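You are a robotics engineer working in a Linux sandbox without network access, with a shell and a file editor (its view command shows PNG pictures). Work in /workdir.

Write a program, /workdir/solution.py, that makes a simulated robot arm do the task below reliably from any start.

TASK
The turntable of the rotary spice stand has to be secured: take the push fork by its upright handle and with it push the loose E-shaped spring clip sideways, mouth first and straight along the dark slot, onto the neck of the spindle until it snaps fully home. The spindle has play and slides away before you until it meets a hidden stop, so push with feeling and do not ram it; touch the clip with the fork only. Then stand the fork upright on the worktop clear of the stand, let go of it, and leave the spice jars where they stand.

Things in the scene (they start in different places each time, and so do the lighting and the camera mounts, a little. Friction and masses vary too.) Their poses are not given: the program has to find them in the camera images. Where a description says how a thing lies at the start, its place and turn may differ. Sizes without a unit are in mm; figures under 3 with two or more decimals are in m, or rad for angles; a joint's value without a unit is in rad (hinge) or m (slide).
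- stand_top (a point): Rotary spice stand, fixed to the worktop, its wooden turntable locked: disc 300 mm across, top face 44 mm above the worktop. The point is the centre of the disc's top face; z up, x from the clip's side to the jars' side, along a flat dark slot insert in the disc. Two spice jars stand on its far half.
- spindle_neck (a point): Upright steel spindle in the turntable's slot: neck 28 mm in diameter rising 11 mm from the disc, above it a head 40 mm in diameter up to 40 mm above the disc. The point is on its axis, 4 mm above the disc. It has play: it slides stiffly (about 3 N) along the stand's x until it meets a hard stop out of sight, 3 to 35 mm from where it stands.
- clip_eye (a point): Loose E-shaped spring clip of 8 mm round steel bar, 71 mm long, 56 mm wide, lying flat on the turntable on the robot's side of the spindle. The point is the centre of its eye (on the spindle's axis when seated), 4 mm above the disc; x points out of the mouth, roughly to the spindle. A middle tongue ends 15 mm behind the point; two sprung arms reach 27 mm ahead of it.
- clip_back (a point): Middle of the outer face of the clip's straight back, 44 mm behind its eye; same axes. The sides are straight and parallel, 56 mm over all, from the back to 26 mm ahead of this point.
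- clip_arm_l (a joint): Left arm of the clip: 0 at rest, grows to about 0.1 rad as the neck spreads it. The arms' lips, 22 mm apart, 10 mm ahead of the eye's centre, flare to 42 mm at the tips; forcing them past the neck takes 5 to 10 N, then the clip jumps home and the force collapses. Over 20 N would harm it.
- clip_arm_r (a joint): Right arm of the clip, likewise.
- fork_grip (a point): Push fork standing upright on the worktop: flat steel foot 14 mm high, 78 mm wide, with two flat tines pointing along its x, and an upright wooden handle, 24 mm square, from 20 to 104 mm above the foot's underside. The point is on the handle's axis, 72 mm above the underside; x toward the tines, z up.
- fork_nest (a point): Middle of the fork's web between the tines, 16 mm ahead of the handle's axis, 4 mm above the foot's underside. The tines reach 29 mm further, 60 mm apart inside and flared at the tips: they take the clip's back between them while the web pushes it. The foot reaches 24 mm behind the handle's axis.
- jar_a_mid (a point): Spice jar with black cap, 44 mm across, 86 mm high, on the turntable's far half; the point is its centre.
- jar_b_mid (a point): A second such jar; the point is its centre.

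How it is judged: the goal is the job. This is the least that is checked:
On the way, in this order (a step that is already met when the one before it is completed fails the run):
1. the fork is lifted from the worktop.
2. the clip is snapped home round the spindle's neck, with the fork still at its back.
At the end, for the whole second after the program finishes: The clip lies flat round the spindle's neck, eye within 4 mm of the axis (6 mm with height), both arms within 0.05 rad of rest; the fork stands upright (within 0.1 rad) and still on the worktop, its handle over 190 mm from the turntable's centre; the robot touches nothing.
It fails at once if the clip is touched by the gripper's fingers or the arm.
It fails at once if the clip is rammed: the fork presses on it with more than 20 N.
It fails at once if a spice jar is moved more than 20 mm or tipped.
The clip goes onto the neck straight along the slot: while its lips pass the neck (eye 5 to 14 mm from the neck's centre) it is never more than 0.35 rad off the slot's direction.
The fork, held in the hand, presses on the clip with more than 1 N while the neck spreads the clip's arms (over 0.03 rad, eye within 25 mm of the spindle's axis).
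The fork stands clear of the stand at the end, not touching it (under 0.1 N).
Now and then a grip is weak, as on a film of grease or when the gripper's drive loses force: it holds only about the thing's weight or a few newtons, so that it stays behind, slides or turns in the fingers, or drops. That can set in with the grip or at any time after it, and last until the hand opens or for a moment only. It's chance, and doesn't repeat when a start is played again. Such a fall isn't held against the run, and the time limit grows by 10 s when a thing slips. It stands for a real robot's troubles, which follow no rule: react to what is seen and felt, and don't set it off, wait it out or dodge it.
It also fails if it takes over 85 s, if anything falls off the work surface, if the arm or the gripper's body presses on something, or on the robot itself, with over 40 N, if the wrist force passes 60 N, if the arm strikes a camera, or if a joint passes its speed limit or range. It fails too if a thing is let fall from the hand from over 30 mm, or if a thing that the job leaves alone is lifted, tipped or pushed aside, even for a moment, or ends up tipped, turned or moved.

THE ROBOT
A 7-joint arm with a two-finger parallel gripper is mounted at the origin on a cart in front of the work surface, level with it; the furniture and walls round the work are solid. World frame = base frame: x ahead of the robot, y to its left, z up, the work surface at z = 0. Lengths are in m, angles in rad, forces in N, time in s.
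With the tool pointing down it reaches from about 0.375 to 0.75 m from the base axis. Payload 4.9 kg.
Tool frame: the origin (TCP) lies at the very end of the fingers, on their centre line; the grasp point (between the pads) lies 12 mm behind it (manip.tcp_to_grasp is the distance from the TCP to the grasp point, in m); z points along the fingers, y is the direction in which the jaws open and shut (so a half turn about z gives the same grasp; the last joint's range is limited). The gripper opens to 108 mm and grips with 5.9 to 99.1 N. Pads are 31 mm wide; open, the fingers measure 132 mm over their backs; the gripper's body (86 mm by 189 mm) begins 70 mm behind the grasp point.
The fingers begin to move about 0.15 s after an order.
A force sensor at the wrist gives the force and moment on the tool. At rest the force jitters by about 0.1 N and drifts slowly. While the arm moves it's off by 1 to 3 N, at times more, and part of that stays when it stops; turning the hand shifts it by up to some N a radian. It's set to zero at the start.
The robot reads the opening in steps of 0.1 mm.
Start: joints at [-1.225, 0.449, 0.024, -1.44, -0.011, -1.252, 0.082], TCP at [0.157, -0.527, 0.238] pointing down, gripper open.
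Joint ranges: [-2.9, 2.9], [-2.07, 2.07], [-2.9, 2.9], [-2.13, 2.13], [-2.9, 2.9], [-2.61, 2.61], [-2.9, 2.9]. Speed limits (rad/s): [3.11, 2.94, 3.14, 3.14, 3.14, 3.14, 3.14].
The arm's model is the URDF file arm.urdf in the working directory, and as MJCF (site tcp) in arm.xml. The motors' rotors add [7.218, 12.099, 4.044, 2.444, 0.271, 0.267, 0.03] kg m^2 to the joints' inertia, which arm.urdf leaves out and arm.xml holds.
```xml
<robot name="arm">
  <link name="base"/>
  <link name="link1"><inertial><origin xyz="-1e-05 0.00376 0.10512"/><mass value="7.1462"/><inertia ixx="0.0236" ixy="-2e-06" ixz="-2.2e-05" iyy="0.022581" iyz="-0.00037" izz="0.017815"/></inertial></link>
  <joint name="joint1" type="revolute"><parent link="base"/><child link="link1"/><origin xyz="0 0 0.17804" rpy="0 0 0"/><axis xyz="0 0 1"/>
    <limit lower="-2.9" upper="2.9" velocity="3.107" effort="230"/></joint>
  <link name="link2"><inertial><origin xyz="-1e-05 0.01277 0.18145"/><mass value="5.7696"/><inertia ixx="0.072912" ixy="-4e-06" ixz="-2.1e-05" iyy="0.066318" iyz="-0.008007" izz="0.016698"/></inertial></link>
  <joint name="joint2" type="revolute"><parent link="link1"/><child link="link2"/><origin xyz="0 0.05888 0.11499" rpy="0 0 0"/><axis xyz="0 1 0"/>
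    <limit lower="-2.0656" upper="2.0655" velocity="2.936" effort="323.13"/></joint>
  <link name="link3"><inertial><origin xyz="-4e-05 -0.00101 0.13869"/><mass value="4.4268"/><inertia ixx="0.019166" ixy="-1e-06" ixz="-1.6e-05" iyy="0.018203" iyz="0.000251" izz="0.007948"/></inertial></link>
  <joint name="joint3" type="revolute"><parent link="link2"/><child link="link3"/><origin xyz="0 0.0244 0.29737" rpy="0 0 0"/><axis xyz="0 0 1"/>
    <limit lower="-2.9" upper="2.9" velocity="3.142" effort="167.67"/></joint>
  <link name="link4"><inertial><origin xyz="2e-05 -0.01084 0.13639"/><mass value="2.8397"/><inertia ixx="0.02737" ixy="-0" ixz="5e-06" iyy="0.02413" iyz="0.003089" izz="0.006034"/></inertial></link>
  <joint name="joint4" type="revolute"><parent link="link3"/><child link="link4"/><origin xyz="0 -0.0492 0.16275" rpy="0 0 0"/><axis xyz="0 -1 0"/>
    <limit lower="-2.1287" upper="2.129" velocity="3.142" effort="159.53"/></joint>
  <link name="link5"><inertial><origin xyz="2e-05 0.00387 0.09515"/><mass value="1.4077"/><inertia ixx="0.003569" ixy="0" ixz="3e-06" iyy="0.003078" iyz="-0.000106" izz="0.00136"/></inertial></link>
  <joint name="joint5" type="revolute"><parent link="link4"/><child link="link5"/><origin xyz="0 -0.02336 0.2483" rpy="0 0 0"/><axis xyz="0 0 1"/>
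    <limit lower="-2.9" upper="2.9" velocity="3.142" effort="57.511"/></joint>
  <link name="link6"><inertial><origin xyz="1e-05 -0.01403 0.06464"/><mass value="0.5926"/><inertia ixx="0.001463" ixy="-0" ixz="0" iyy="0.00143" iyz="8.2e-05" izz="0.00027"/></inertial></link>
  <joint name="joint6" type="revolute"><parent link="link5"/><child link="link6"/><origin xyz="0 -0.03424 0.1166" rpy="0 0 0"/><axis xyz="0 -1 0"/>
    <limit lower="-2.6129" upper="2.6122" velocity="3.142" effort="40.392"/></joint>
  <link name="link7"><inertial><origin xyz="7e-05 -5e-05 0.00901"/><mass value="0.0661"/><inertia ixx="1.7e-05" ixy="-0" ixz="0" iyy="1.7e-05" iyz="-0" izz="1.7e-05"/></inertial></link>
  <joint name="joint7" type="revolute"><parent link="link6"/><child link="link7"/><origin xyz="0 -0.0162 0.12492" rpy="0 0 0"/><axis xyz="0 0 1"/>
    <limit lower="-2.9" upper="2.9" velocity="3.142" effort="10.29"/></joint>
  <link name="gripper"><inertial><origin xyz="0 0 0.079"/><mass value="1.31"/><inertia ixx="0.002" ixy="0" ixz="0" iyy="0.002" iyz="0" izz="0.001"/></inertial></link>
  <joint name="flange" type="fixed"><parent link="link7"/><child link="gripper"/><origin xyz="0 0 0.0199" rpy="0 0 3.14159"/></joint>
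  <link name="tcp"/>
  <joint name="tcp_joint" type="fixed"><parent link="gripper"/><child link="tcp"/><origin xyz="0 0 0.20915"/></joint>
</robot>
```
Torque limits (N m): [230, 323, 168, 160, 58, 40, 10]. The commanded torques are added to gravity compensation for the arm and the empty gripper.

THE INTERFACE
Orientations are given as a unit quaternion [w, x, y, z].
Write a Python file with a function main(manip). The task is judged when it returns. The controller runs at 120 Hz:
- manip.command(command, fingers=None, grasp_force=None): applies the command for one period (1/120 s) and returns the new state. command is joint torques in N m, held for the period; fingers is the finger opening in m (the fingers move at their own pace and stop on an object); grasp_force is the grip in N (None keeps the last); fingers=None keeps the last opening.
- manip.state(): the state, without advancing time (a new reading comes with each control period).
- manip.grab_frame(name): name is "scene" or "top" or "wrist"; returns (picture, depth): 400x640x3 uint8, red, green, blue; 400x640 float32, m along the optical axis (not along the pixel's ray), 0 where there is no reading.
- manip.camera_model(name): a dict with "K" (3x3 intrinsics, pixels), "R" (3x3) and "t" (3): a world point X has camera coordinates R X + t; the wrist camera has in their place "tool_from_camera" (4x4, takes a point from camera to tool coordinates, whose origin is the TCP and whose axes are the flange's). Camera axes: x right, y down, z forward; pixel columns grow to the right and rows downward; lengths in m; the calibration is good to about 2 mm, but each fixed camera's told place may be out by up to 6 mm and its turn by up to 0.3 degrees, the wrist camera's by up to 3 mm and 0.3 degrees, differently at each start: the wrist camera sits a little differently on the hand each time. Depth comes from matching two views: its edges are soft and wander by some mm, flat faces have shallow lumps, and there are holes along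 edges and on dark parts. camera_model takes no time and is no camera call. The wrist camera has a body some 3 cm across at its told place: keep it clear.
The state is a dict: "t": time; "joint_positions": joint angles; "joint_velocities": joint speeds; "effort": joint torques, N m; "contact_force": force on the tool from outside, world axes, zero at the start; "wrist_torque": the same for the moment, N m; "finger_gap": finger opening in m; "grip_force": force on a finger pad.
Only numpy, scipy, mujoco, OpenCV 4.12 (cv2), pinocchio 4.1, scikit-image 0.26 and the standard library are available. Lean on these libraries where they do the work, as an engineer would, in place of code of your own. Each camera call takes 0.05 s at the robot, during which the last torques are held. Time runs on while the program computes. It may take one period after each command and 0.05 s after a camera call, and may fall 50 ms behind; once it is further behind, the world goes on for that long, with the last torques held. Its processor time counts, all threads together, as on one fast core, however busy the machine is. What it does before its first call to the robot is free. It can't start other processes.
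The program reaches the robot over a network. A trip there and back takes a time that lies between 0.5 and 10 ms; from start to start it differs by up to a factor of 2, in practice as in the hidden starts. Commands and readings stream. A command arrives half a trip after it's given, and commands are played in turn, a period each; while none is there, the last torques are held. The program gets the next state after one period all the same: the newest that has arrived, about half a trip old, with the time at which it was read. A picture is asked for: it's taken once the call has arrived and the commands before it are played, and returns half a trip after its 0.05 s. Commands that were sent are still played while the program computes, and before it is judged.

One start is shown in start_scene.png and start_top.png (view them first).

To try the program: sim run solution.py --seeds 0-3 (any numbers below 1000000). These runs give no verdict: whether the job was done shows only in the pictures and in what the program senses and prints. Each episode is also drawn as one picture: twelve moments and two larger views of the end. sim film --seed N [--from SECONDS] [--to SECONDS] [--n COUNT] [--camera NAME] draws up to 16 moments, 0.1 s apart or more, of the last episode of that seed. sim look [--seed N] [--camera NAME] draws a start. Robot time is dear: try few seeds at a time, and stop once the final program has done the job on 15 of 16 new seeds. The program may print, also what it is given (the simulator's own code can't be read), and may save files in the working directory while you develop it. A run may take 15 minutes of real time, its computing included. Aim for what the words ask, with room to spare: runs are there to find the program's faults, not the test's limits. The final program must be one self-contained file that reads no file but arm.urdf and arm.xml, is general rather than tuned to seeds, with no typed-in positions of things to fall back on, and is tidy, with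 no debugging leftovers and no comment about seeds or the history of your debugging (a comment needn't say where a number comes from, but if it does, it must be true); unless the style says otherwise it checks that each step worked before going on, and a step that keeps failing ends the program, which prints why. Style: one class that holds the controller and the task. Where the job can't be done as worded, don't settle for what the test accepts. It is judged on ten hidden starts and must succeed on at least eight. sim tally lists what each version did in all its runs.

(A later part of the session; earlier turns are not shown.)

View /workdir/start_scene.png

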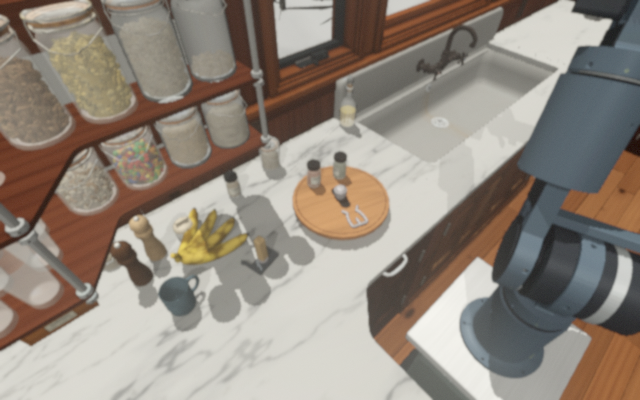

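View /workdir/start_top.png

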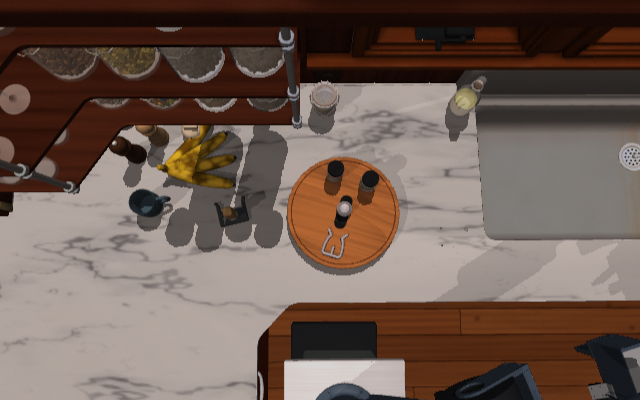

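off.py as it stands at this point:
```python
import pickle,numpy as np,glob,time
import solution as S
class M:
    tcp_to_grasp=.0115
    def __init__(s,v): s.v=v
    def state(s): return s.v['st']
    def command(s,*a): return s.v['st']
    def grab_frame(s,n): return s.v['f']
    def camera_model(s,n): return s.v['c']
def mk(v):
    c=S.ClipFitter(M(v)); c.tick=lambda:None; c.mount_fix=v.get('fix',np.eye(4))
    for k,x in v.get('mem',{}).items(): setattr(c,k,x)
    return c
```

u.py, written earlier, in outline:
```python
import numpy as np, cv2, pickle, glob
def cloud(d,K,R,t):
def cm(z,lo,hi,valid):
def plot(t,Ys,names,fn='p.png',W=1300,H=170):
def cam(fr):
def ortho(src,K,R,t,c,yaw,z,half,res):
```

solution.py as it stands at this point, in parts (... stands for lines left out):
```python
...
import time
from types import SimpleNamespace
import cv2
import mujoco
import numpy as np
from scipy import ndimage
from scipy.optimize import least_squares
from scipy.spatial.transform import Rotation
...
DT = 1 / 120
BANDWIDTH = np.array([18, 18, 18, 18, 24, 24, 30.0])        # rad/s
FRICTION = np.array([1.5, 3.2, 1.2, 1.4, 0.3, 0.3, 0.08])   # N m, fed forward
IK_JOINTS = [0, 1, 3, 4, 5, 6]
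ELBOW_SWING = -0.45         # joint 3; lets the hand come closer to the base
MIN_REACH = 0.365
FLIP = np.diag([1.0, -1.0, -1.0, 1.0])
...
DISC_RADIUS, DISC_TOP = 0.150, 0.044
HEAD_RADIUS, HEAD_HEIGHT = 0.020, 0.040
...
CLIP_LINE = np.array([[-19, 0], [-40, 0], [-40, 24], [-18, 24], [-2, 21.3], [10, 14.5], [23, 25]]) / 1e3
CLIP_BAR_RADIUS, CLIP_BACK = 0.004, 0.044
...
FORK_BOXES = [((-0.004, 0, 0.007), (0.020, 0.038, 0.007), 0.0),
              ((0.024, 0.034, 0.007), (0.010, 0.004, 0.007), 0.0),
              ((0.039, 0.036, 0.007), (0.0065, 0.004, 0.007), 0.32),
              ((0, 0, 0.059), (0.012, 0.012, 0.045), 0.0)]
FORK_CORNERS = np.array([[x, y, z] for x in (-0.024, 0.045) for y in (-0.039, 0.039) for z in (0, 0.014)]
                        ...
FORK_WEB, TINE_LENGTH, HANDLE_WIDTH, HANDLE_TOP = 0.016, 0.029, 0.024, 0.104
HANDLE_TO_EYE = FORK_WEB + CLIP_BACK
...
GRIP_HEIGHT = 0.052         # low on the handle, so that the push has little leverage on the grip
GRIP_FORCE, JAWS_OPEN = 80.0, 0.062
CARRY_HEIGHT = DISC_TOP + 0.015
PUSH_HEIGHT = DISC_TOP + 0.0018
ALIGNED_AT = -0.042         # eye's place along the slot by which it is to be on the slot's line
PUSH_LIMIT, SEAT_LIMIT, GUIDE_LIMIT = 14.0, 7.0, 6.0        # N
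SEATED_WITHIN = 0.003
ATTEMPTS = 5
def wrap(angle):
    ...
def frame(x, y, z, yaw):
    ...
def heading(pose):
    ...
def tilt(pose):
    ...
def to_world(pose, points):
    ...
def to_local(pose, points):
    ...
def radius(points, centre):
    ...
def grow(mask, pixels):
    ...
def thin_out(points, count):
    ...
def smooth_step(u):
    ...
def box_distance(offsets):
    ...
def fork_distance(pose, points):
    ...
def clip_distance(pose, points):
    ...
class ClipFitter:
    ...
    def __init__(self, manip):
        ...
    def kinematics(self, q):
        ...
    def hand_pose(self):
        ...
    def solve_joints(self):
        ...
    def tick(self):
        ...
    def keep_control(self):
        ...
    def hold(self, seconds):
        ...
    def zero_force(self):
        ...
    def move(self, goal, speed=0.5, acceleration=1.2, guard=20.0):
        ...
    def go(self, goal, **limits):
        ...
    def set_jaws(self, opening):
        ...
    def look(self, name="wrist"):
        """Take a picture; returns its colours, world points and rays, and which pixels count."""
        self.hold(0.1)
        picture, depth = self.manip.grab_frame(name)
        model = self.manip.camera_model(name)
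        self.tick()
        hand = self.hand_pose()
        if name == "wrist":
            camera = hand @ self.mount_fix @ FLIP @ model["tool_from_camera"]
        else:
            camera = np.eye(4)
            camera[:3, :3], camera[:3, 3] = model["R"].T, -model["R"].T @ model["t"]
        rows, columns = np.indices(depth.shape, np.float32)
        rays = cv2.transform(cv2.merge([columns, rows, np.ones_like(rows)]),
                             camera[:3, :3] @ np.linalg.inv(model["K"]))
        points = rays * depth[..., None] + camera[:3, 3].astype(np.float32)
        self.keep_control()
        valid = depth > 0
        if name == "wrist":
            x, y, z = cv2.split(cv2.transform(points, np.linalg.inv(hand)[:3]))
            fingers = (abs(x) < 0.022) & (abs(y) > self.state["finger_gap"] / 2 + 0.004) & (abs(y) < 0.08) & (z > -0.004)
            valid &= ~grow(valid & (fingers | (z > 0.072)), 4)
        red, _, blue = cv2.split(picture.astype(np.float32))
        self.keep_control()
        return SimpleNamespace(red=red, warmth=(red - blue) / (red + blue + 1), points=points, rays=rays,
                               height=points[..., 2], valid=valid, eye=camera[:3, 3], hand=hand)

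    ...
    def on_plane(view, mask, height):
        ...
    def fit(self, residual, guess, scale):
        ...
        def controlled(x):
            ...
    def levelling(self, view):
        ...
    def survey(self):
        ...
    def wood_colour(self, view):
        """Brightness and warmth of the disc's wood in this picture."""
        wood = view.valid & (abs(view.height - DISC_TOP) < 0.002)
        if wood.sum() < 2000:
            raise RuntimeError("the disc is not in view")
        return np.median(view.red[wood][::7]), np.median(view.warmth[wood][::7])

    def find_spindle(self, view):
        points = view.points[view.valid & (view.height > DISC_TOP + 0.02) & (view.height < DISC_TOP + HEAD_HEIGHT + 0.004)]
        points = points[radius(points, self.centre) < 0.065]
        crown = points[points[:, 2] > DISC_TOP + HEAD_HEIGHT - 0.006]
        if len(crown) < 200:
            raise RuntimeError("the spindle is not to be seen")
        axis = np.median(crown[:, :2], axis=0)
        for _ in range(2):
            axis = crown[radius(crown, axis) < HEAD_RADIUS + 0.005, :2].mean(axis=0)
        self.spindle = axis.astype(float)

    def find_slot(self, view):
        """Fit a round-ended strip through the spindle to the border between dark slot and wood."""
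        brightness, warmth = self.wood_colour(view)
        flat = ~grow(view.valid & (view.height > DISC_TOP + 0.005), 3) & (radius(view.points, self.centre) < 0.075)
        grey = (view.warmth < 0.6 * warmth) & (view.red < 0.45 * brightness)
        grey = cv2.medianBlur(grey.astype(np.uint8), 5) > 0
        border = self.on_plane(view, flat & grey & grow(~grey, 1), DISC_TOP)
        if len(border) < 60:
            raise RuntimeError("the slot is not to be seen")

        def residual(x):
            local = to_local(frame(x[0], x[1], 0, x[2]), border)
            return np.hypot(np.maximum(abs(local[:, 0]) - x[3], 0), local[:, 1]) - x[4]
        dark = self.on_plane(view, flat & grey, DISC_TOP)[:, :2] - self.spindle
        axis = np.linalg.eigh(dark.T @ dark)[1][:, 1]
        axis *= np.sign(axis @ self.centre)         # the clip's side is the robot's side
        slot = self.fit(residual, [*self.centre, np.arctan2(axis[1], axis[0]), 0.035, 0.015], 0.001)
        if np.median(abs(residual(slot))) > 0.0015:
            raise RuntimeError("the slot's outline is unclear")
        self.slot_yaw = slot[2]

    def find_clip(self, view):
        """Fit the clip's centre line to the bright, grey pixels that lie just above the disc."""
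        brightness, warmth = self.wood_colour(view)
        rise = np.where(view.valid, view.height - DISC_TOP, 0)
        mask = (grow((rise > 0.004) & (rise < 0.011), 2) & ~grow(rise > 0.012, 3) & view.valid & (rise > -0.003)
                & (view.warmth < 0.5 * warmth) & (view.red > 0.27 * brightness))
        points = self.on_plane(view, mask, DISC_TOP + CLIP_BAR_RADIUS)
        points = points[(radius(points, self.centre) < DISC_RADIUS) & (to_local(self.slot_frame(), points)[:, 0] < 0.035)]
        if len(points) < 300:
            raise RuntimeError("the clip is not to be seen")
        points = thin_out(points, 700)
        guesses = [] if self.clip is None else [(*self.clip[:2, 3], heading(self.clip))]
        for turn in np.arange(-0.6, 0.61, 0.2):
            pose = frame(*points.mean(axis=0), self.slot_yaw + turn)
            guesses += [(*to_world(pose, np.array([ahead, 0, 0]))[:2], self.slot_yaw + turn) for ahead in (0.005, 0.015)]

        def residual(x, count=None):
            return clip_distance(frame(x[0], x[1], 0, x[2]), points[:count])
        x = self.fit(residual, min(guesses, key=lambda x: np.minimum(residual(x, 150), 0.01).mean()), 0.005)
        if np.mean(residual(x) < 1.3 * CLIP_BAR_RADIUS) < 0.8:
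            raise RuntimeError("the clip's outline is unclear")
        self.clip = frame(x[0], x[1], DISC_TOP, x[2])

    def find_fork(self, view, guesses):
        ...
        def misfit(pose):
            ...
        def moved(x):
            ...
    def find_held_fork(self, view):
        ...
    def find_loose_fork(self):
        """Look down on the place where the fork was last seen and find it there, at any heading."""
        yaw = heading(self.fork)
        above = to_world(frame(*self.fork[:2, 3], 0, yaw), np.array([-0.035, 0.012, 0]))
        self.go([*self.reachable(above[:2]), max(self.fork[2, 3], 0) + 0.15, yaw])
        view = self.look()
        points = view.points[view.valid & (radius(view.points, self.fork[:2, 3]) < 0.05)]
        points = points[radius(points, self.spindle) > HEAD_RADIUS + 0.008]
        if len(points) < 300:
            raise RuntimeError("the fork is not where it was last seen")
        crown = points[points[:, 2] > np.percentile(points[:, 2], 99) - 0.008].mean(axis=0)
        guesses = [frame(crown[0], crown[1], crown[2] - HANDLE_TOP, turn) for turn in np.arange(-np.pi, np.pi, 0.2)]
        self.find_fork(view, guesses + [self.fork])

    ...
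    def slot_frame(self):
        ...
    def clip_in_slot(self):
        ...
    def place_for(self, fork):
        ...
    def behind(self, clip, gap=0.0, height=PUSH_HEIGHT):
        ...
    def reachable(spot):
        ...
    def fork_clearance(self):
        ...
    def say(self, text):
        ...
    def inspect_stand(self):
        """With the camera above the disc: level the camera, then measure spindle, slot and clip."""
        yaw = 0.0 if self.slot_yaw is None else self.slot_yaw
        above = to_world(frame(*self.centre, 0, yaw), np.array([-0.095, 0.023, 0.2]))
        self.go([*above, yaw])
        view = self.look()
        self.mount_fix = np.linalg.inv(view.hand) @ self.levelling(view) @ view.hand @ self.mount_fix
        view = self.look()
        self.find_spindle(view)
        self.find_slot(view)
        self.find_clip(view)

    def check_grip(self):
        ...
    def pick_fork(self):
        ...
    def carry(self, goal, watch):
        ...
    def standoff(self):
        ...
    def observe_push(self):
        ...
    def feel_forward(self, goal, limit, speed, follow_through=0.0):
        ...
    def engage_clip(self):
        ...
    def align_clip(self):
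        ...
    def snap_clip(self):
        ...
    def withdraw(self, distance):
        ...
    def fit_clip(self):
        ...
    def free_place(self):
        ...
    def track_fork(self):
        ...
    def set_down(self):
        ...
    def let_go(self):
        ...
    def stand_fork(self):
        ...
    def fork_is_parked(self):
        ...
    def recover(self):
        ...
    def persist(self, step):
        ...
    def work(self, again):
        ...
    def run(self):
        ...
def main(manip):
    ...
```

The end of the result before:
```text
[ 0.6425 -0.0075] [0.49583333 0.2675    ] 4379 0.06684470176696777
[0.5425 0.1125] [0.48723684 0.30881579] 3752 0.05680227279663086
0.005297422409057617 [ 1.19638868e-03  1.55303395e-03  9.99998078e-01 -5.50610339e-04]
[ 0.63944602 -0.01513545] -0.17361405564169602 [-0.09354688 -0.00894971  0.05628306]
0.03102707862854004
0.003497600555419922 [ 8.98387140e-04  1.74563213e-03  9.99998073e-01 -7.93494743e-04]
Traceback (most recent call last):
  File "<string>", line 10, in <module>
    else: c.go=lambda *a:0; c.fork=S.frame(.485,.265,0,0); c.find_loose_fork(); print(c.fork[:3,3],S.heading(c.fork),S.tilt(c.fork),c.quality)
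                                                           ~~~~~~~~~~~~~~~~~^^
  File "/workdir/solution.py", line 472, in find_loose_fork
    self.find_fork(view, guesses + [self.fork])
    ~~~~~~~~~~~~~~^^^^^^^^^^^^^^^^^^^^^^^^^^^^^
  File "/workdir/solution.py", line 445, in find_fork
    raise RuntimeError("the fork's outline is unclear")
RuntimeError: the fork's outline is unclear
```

```bash
cd /workdir; wc -l solution.py; cat > t1.py <<'E'
from off import *
o=pickle.load(open(glob.glob('d/start*')[0],'rb'))
L,fr=pickle.load(open('d/ex1.pkl','rb'))
ls=S.least_squares
def ls2(*a,**k):
    r=ls(*a,**k); print('  ',r.x.round(4),r.nfev,r.status,r.cost); return r
S.least_squares=ls2
for i in (4,5,6):
    st=dict(o['s']); c=mk(dict(f=fr[i][1],c=fr[i][2],st=st)); T=np.eye(4);T[:3,:3]=fr[i][4];T[:3,3]=fr[i][3]; c.hand_pose=lambda:T@S.FLIP
    c.centre=np.array([.645,-.018]); c.spindle=c.centre; t=time.time()
    c.go=lambda *a:0; c.fork=S.frame(.485,.265,0,0)
    try: c.find_loose_fork()
    except RuntimeError as e: print(e)
    print(c.fork[:3,3],S.heading(c.fork),S.tilt(c.fork),c.quality,time.time()-t)
E
python t1.py
```

```text
756 solution.py
   [ 0.0024 -0.0032 -0.0001 -0.0016  0.0034 -0.0406] 6 2 1040.4592034934365
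   [ 0.0028 -0.0036 -0.0003 -0.0029  0.0016 -0.0352] 3 2 1549.858454530849
the fork's outline is unclear
[0.485 0.265 0.   ] 0.0 0.0 0.5514285714285714 0.03975725173950195
   [ 0.0031 -0.0024 -0.0003 -0.0038 -0.007  -0.0775] 7 2 584.0140421100823
   [ 0.0032 -0.0032 -0.0005 -0.0031 -0.0051 -0.0697] 4 2 981.0247887070693
[ 0.48823456  0.2618177  -0.00054426] -0.06969510845087316 0.005942143121838057 0.6757142857142857 0.04076838493347168
   [ 0.0083 -0.006  -0.0002 -0.0028 -0.0011 -0.0408] 12 2 292.30585293744195
   [ 0.0084 -0.0056 -0.0004 -0.0017 -0.0022 -0.0403] 4 2 584.8286445936909
[ 4.93377951e-01  2.59415273e-01 -3.69557604e-04] -0.04031250252504581 0.0027487612789887364 0.8157142857142857 0.046079158782958984
```

```bash
cd /workdir; cat >> off.py <<'E'
def resid(c,v,pose,img):
    import cv2
    m=v.valid&(v.height>.006)&(S.radius(v.points,pose[:2,3])<.07)
    d=np.zeros(m.shape); d[m]=S.fork_distance(pose,v.points[m].astype(float))
    o=cv2.applyColorMap(np.clip(128+d/.005*127,0,255).astype(np.uint8),cv2.COLORMAP_TURBO); o[~m]=img[...,::-1][~m]
    ys,xs=np.nonzero(m); y,x=int(np.clip(ys.mean()-100,0,200)),int(np.clip(xs.mean()-100,0,440))
    return cv2.resize(np.vstack([img[y:y+200,x:x+200,::-1],o[y:y+200,x:x+200]]),None,fx=2,fy=2,interpolation=0)
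E
cat >> t1.py <<'E'
    O=globals().get('O',[])+[resid(c,c.look(),c.fork if i>4 else S.frame(.4882,.2618,0,-.06),fr[i][1][0])]
S.cv2.imwrite('m.png',np.hstack(O))
E
python t1.py >/dev/null
```

View /workdir/m.png

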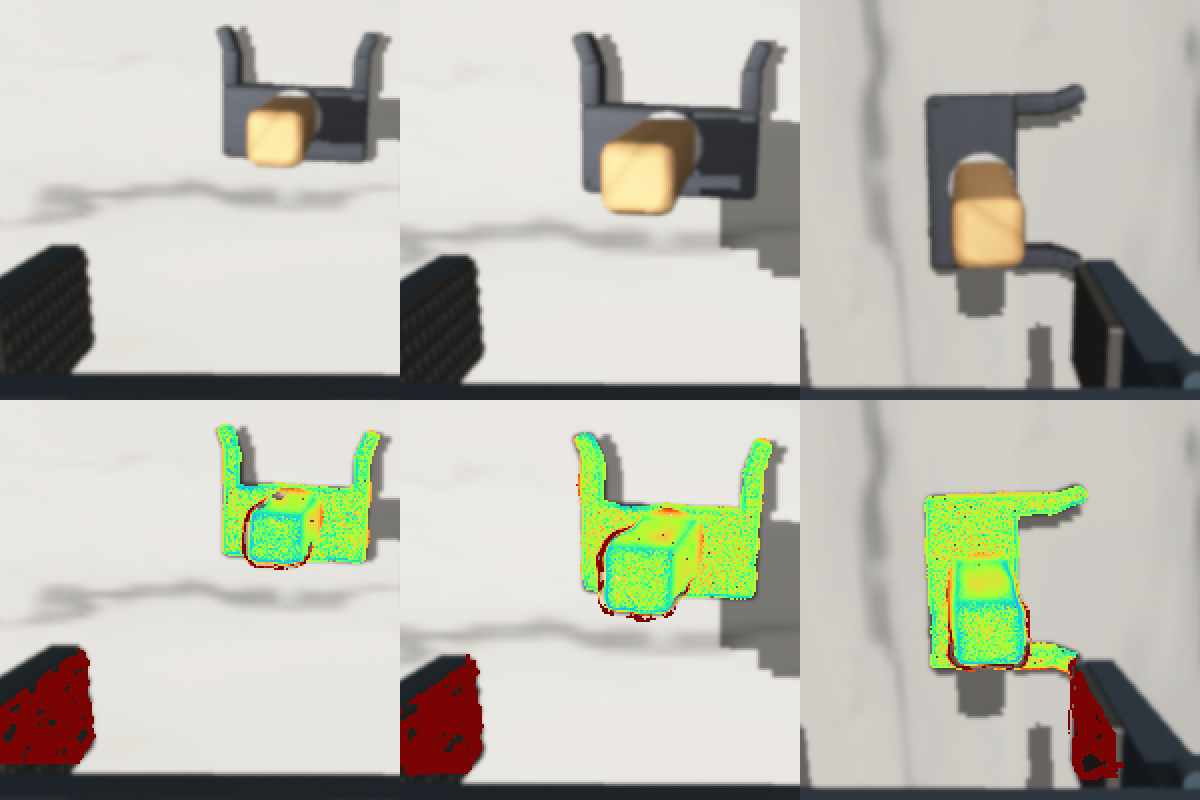

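```bash
cd /workdir; python - <<'E'
s=open('solution.py').read()
s=s.replace('''            fingers = (abs(x) < 0.022) & (abs(y) > self.state["finger_gap"] / 2 + 0.004) & (abs(y) < 0.08) & (z > -0.004)
''','''            inner = max(self.state["finger_gap"] / 2 - 0.005, HANDLE_WIDTH / 2 + 0.002)
            fingers = (abs(x) < 0.022) & (abs(y) > inner) & (abs(y) < 0.08) & (z > -0.004)
''')
open('solution.py','w').write(s)
E
python t1.py | grep -v '^  '
cat > go.sh <<'E'
cat solution.py devtail.py $2 > dev.py; sim run dev.py --seeds $1
E
sh go.sh 1; cat $(ls -t d/*.txt | head -1)
```

```text
[ 4.87861938e-01  2.61179228e-01 -4.59492655e-04] -0.037405270201891404 0.0007319598261131681 0.9614285714285714 0.05426764488220215
[ 0.488084    0.26175993 -0.00060781] -0.041934524380804444 0.002397498564841076 0.9557142857142857 0.04395866394042969
[ 4.93294651e-01  2.59452595e-01 -4.77394657e-04] -0.03615082585587013 0.0020725979205007384 0.9585714285714285 0.044033050537109375
seed 1: ran (7.04 s, 0.05 s of it while the program computed)
  peaks (forces smoothed over 0.04 s; joint_speed as a share of its limit): {'wrist_N': 0.8, 'joint_speed': 0.55}
  printed:
    [  3.3 s] attempt 1 failed: the slot's outline is unclear
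    [  3.8 s] attempt 2 failed: the slot's outline is unclear
    [  4.4 s] attempt 3 failed: the slot's outline is unclear
    [  4.9 s] attempt 4 failed: the slot's outline is unclear
    [  5.4 s] attempt 5 failed: the slot's outline is unclear
    [  5.4 s] giving up: the slot's outline is unclear
    tag 542_112_68363
seed 1 drawn, picture: /workdir/pics/film_5_1.png
1 run
  3.3 v2 ** attempt 1 failed: the slot's outline is unclear
  3.8 v4 ** attempt 2 failed: the slot's outline is unclear
  4.4 v6 ** attempt 3 failed: the slot's outline is unclear
  4.9 v8 ** attempt 4 failed: the slot's outline is unclear
  5.4 v10 ** attempt 5 failed: the slot's outline is unclear
  5.4 v10 ** giving up: the slot's outline is unclear
```

```bash
cd /workdir; cat > t2.py <<'E'
from off import *
import sys,cv2
L,V=pickle.load(open(glob.glob('d/'+sys.argv[1]+'*.pkl')[0],'rb'))
v=V[2]; c=mk(v); view=c.look(); c.find_spindle(view); print(c.spindle,c.centre,c.wood_colour(view))
ls=S.least_squares
def ls2(*a,**k):
    r=ls(*a,**k); print('  ',a[1],r.x.round(4),r.nfev,r.status,r.cost,np.percentile(abs(r.fun),[25,50,75])); return r
S.least_squares=ls2
im=v['f'][0][...,::-1].copy(); o=im.copy()
op=c.on_plane
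n=[0]
def op2(view,m,h):
    if n[0]==0: o[m]=(0,0,255)
    n[0]+=1; return op(view,m,h)
c.on_plane=op2
try: c.find_slot(view)
except RuntimeError as e: print(e)
cv2.imwrite('m.png',cv2.resize(np.hstack([im[:300,160:480],o[:300,160:480]]),None,fx=2,fy=2,interpolation=0))
E
python t2.py 542_112
```

View /workdir/m.png

```text
[0.53714383 0.10524277] [0.5425 0.1125] (np.float32(229.0), np.float32(0.43939394))
   [np.float64(0.5425), np.float64(0.11249999999999993), np.float64(-0.019387115529160764), 0.035, 0.015] [0.3027 0.0615 0.2297 0.2702 0.014 ] 24 2 1308.7083878320047 [  2.18156692  25.18995166 132.17258568]
the slot's outline is unclear
```

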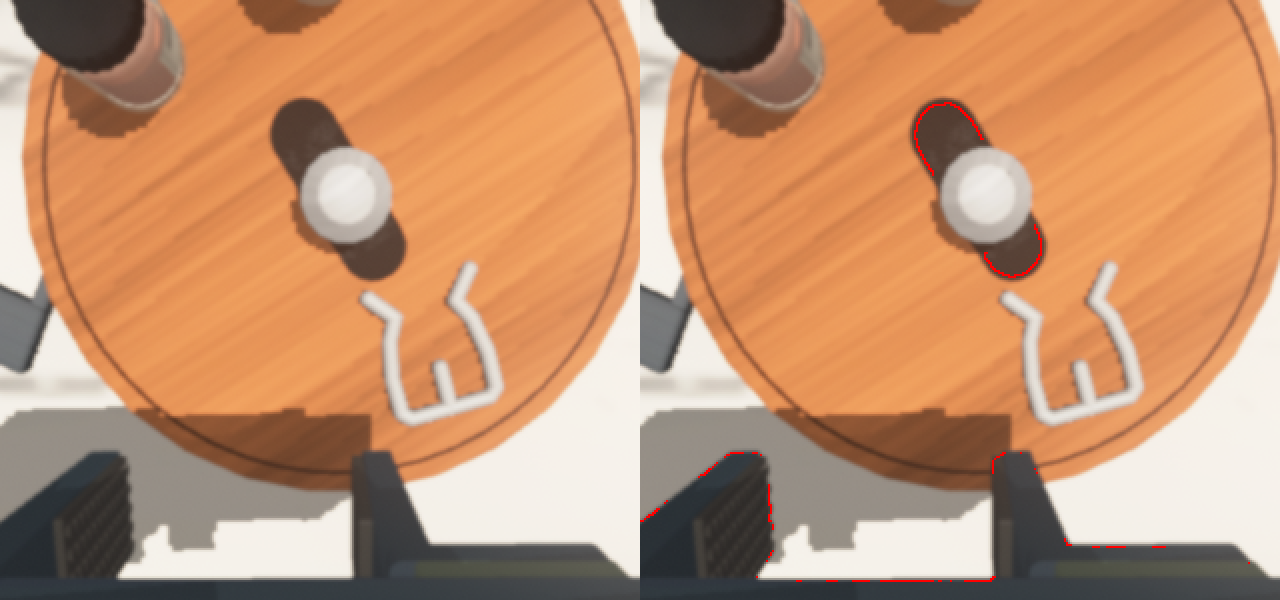

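```bash
cd /workdir; python - <<'E'
s=open('solution.py').read()
s=s.replace('''        flat = ~grow(view.valid & (view.height > DISC_TOP + 0.005), 3) & (radius(view.points, self.centre) < 0.075)
        grey = (view.warmth < 0.6 * warmth) & (view.red < 0.45 * brightness)
''','''        flat = view.valid & (radius(view.points, self.centre) < 0.07)
        flat = grow(flat, 2) & ~grow(view.valid & (view.height > DISC_TOP + 0.004), 3)
        grey = (view.warmth < 0.7 * warmth) & (view.red < 0.6 * brightness)
''')
s=s.replace("0.27 * brightness","0.33 * brightness")
s=s.replace('''    def find_spindle(self''','''    def find_rim(self, view):
        """Refine the disc's centre from the points on the step between disc and worktop."""
        points = view.points[view.valid & (abs(view.height - 0.65 * DISC_TOP) < 0.25 * DISC_TOP)]
        points = thin_out(points[abs(radius(points, self.centre) - DISC_RADIUS) < 0.02], 400)
        if len(points) < 80:
            raise RuntimeError("the disc's rim is not to be seen")
        self.centre = self.fit(lambda x: radius(points, x) - DISC_RADIUS, self.centre, 0.002)

    def find_spindle(self''')
s=s.replace('''        view = self.look()
        self.find_spindle(view)
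''','''        view = self.look()
        self.find_rim(view)
        self.find_spindle(view)
''')
open('solution.py','w').write(s)
E
sed -i 's/c.find_spindle(view); print/c.find_rim(view); c.find_spindle(view); print/' t2.py; python t2.py 542_112;  sh go.sh 1; cat $(ls -t d/*.txt | head -1)
```

```text
[0.53714383 0.10524277] [0.53941368 0.10683007] (np.float32(229.0), np.float32(0.43939394))
   [np.float64(0.5394136843311027), np.float64(0.1068300655046468), np.float64(0.5620528374244496), 0.035, 0.015] [0.5412 0.1078 0.5671 0.0299 0.0142] 20 2 10.85885889790497 [0.15302164 0.30438899 0.46954842]
seed 1: ran (33.38 s, 0.07 s of it while the program computed)
  peaks (forces smoothed over 0.04 s; joint_speed as a share of its limit): {'wrist_N': 49.77, 'joint_speed': 0.55}
  printed:
    [  7.1 s] attempt 1 failed: the hand met something on its way
    [ 26.2 s] clip is home, its eye 1.2 mm from the spindle's axis
    [ 31.7 s] done: the clip is home and the fork stands on the worktop
    tag 539_107_38256
seed 1 drawn, picture: /workdir/pics/film_6_1.png
1 run
  3.2 v2    clip [-73.81  -2.95  -0.28] spindle [537.3 105.5] slot 0.567 F [ 0.7  2.6 -0.2]
  4.4 v3 fork w=[485.8 303.7  -0. ] tilt 0.008 yaw -0.408 | hand [  33.5  -19.  -150.1] [-0.002 -0.007 -0.407] q=0.95 grip 0 gap 62.1
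  6.5 v4 fork w=[487.1 305.4  -0. ] tilt 0.003 yaw -0.424 | hand [  0.8   2.  -40.5] [-0.002 -0.002 -0.016] q=1.00 grip 80 gap 23.6
  7.0 v5 fork w=[486.4 305.4  11.1] tilt 0.002 yaw -0.422 | hand [  0.6   2.  -40.6] [-0.001  0.    -0.015] q=0.97 grip 80 gap 23.6
  7.1 v5 ** attempt 1 failed: the hand met something on its way
  7.3 v6 fork w=[484.6 305.6  13.5] tilt 0.024 yaw -0.399 | hand [ -0.4   2.1 -40.9] [0.007 0.021 0.01 ] q=0.97 grip 80 gap 23.6
  7.8 v7 fork w=[484.6 306.2  13.8] tilt 0.030 yaw -0.409 | hand [ -0.8   2.6 -40.7] [ 0.009  0.027 -0.002] q=0.96 grip 80 gap 23.6
  9.7 v8 fork w=[ 4.821e+02  3.095e+02 -1.000e-01] tilt 0.005 yaw -0.335 | hand [  31.3  -10.1 -164. ] [0.    0.005 0.075] q=0.96 grip 0 gap 62.1
 11.7 v9 fork w=[482.6 311.3  -0. ] tilt 0.002 yaw -0.341 | hand [ -0.3   1.8 -40.4] [-0.001  0.001 -0.006] q=1.00 grip 80 gap 23.6
 12.1 v10 fork w=[481.9 311.2  11. ] tilt 0.006 yaw -0.339 | hand [ -0.4   1.7 -40.5] [-0.006  0.002 -0.003] q=0.97 grip 80 gap 23.6
 12.8 v11 fork w=[482.6 311.   59. ] tilt 0.002 yaw -0.335 | hand [ -0.3   1.6 -40.5] [-0.002 -0.001  0.001] q=0.93 grip 80 gap 23.6
 13.6 v12 fork w=[451.2 220.1  59. ] tilt 0.004 yaw -0.131 | hand [ -0.5   1.9 -40.4] [-0.003  0.002 -0.007] q=0.95 grip 80 gap 23.6
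 14.5 v13 fork w=[405.3 131.3  58.8] tilt 0.006 yaw 0.087 | hand [ -0.2   1.8 -40.5] [-0.006 -0.001  0.002] q=0.95 grip 80 gap 23.6
 15.4 v14 fork w=[389.2  37.7  58.9] tilt 0.006 yaw 0.285 | hand [ -0.4   1.9 -40.5] [-0.005  0.003 -0.009] q=0.94 grip 80 gap 23.6
 15.6 v15 fork w=[389.3  37.7  59.1] tilt 0.004 yaw 0.282 | hand [ -0.2   1.9 -40.3] [-0.004 -0.002 -0.012] q=0.96 grip 80 gap 23.6
 15.6 v15    clip [-74.26  -3.19  -0.28] spindle [537.3 105.5] slot 0.567 F [-5.9  6.2 36.1]
 16.5 v16 fork w=[389.   37.5  46. ] tilt 0.006 yaw 0.280 | hand [ -0.4   2.4 -40.3] [-0.005  0.002 -0.015] q=0.96 grip 80 gap 23.6
 16.5 v16    clip [-74.26  -2.98  -0.27] spindle [537.3 105.5] slot 0.567 F [-0.2  0.   0.4]
 17.4 v17 fork w=[405.3  41.9  45.8] tilt 0.002 yaw 0.289 | hand [ -0.4   2.1 -40.4] [-0.001  0.002 -0.01 ] q=0.98 grip 80 gap 23.6
 17.4 v17    clip [-74.23  -3.04  -0.28] spindle [537.3 105.5] slot 0.567 F [ 0.2  0.1 -0.3]
 18.2 v18 fork w=[417.7  45.9  46. ] tilt 0.004 yaw 0.296 | hand [ -0.4   1.9 -40.2] [-0.002  0.003  0.003] q=1.00 grip 80 gap 23.6
 18.2 v18    clip [-74.5   -3.13  -0.28] spindle [537.3 105.5] slot 0.567 F [-0.  -0.  -0.1]
 18.9 v19 fork w=[428.9  47.8  45.8] tilt 0.002 yaw 0.374 | hand [ -0.3   2.2 -40.3] [-0.002  0.001 -0.012] q=0.99 grip 80 gap 23.6
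 18.9 v19    clip [-57.77  -1.35  -0.18] spindle [533.5 102. ] slot 0.567 F [ 0.3 -0.1 -0.3]
 19.5 v20 fork w=[436.2  45.3  45.9] tilt 0.003 yaw 0.469 | hand [ -0.4   1.7 -40.3] [-0.002  0.002 -0.01 ] q=0.99 grip 80 gap 23.6
 19.5 v20    clip [-54.13  -0.54  -0.09] spindle [535.7 102.5] slot 0.567 F [ 0.3  0.1 -0.3]
 20.4 v21 fork w=[449.6  47.9  45.8] tilt 0.007 yaw 0.555 | hand [ -0.3   2.  -40.4] [-0.007  0.001 -0.018] q=1.00 grip 80 gap 23.6
 20.4 v21    clip [-4.184e+01  2.600e-01  1.000e-02] spindle [536.4 102.6] slot 0.567 F [-0.3  0.3 -0.2]
 21.4 v22 fork w=[460.1  54.5  45.7] tilt 0.007 yaw 0.548 | hand [  0.1   2.2 -40.5] [-0.006 -0.004 -0.026] q=1.00 grip 80 gap 23.6
 21.4 v22    clip [-3.105e+01  6.800e-01  3.000e-02] spindle [536.7 102.7] slot 0.567 F [0.2 0.1 0.2]
 22.4 v23 fork w=[469.   60.4  45.7] tilt 0.004 yaw 0.551 | hand [ -0.3   2.1 -40.4] [-0.001  0.002 -0.023] q=1.00 grip 80 gap 23.6
 22.4 v23    clip [-19.95   0.47   0.  ] spindle [537.1 102.8] slot 0.567 F [-1.3 -1.   0.2]
 23.3 v24 fork w=[480.   67.1  45.8] tilt 0.002 yaw 0.558 | hand [ -0.3   2.3 -40.4] [-0.002  0.001 -0.015] q=1.00 grip 80 gap 23.6
 23.3 v24    clip [-1.918e+01  3.100e-01  1.000e-02] spindle [547.4 109.5] slot 0.567 F [-2.7 -0.9  0.5]
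 25.8 v25 fork w=[504.9  83.7  45.5] tilt 0.008 yaw 0.567 | hand [ -0.4   2.  -40.4] [-0.004  0.002 -0.007] q=1.00 grip 80 gap 23.6
 25.8 v25    clip [1.35 0.83 0.01] spindle [555.3 114.4] slot 0.567 F [-7.4 -4.8  1.5]
 26.2 v26 fork w=[501.9  79.7  46.1] tilt 0.009 yaw 0.563 | hand [ -0.2   2.2 -40.5] [ 0.   -0.   -0.01] q=1.00 grip 80 gap 23.6
 26.2 v26    clip [0.92 0.78 0.01] spindle [554.1 114.1] slot 0.567 F [ 0.3  0.1 -0.1]
 26.2 v26 ** clip is home, its eye 1.2 mm from the spindle's axis
 26.7 v27 fork w=[498.   78.6  58.8] tilt 0.002 yaw 0.576 | hand [ -0.5   1.7 -40.3] [-0.003  0.003  0.002] q=0.98 grip 80 gap 23.6
 27.5 v28 fork w=[457.4  -2.1  59. ] tilt 0.002 yaw 0.570 | hand [ -0.3   1.9 -40.3] [-0.001  0.001 -0.005] q=0.95 grip 80 gap 23.6
 28.4 v29 fork w=[417.2 -82.3  58.9] tilt 0.002 yaw 0.564 | hand [ -0.4   2.1 -40.5] [ 0.001  0.002 -0.01 ] q=0.90 grip 80 gap 23.6
 29.8 v30 fork w=[ 4.175e+02 -8.270e+01 -1.000e-01] tilt 0.004 yaw 0.567 | hand [ -0.4   1.6 -40.4] [-0.005  0.001 -0.005] q=0.99 grip 80 gap 23.6
 31.7 v31 fork w=[ 4.175e+02 -8.250e+01 -1.000e-01] tilt 0.004 yaw 0.574 | hand [  34.9  -11.8 -150.1] [-0.003 -0.002  0.006] q=0.97 grip 0 gap 62.1
 31.7 v31 ** done: the clip is home and the fork stands on the worktop
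```

```bash
cd /workdir; sim film --seed 1 --from 6.4 --to 8.6 --n 6 --camera wrist; cat > pl.py <<'E'
from u import *
import sys
L,V=pickle.load(open(glob.glob('d/'+sys.argv[1]+'*.pkl')[0],'rb'))
a,b=float(sys.argv[2]),float(sys.argv[3]); L=L[(L[:,0]>a)&(L[:,0]<b)]
plot(L[:,0],[(L[:,5:8]-L[0,5:8])*1e3,(L[:,1:4]-L[:,5:8])*1e3,L[:,8:11],L[:,11:14],L[:,14]*1e3,L[:,15]],['pos','err','F','Fraw','gap','grip'])
E
python pl.py 539_107 13 32
```

View /workdir/p.png

View /workdir/pics/film_6_1.png

```text
picture: /workdir/pics/part_0_1.png
```

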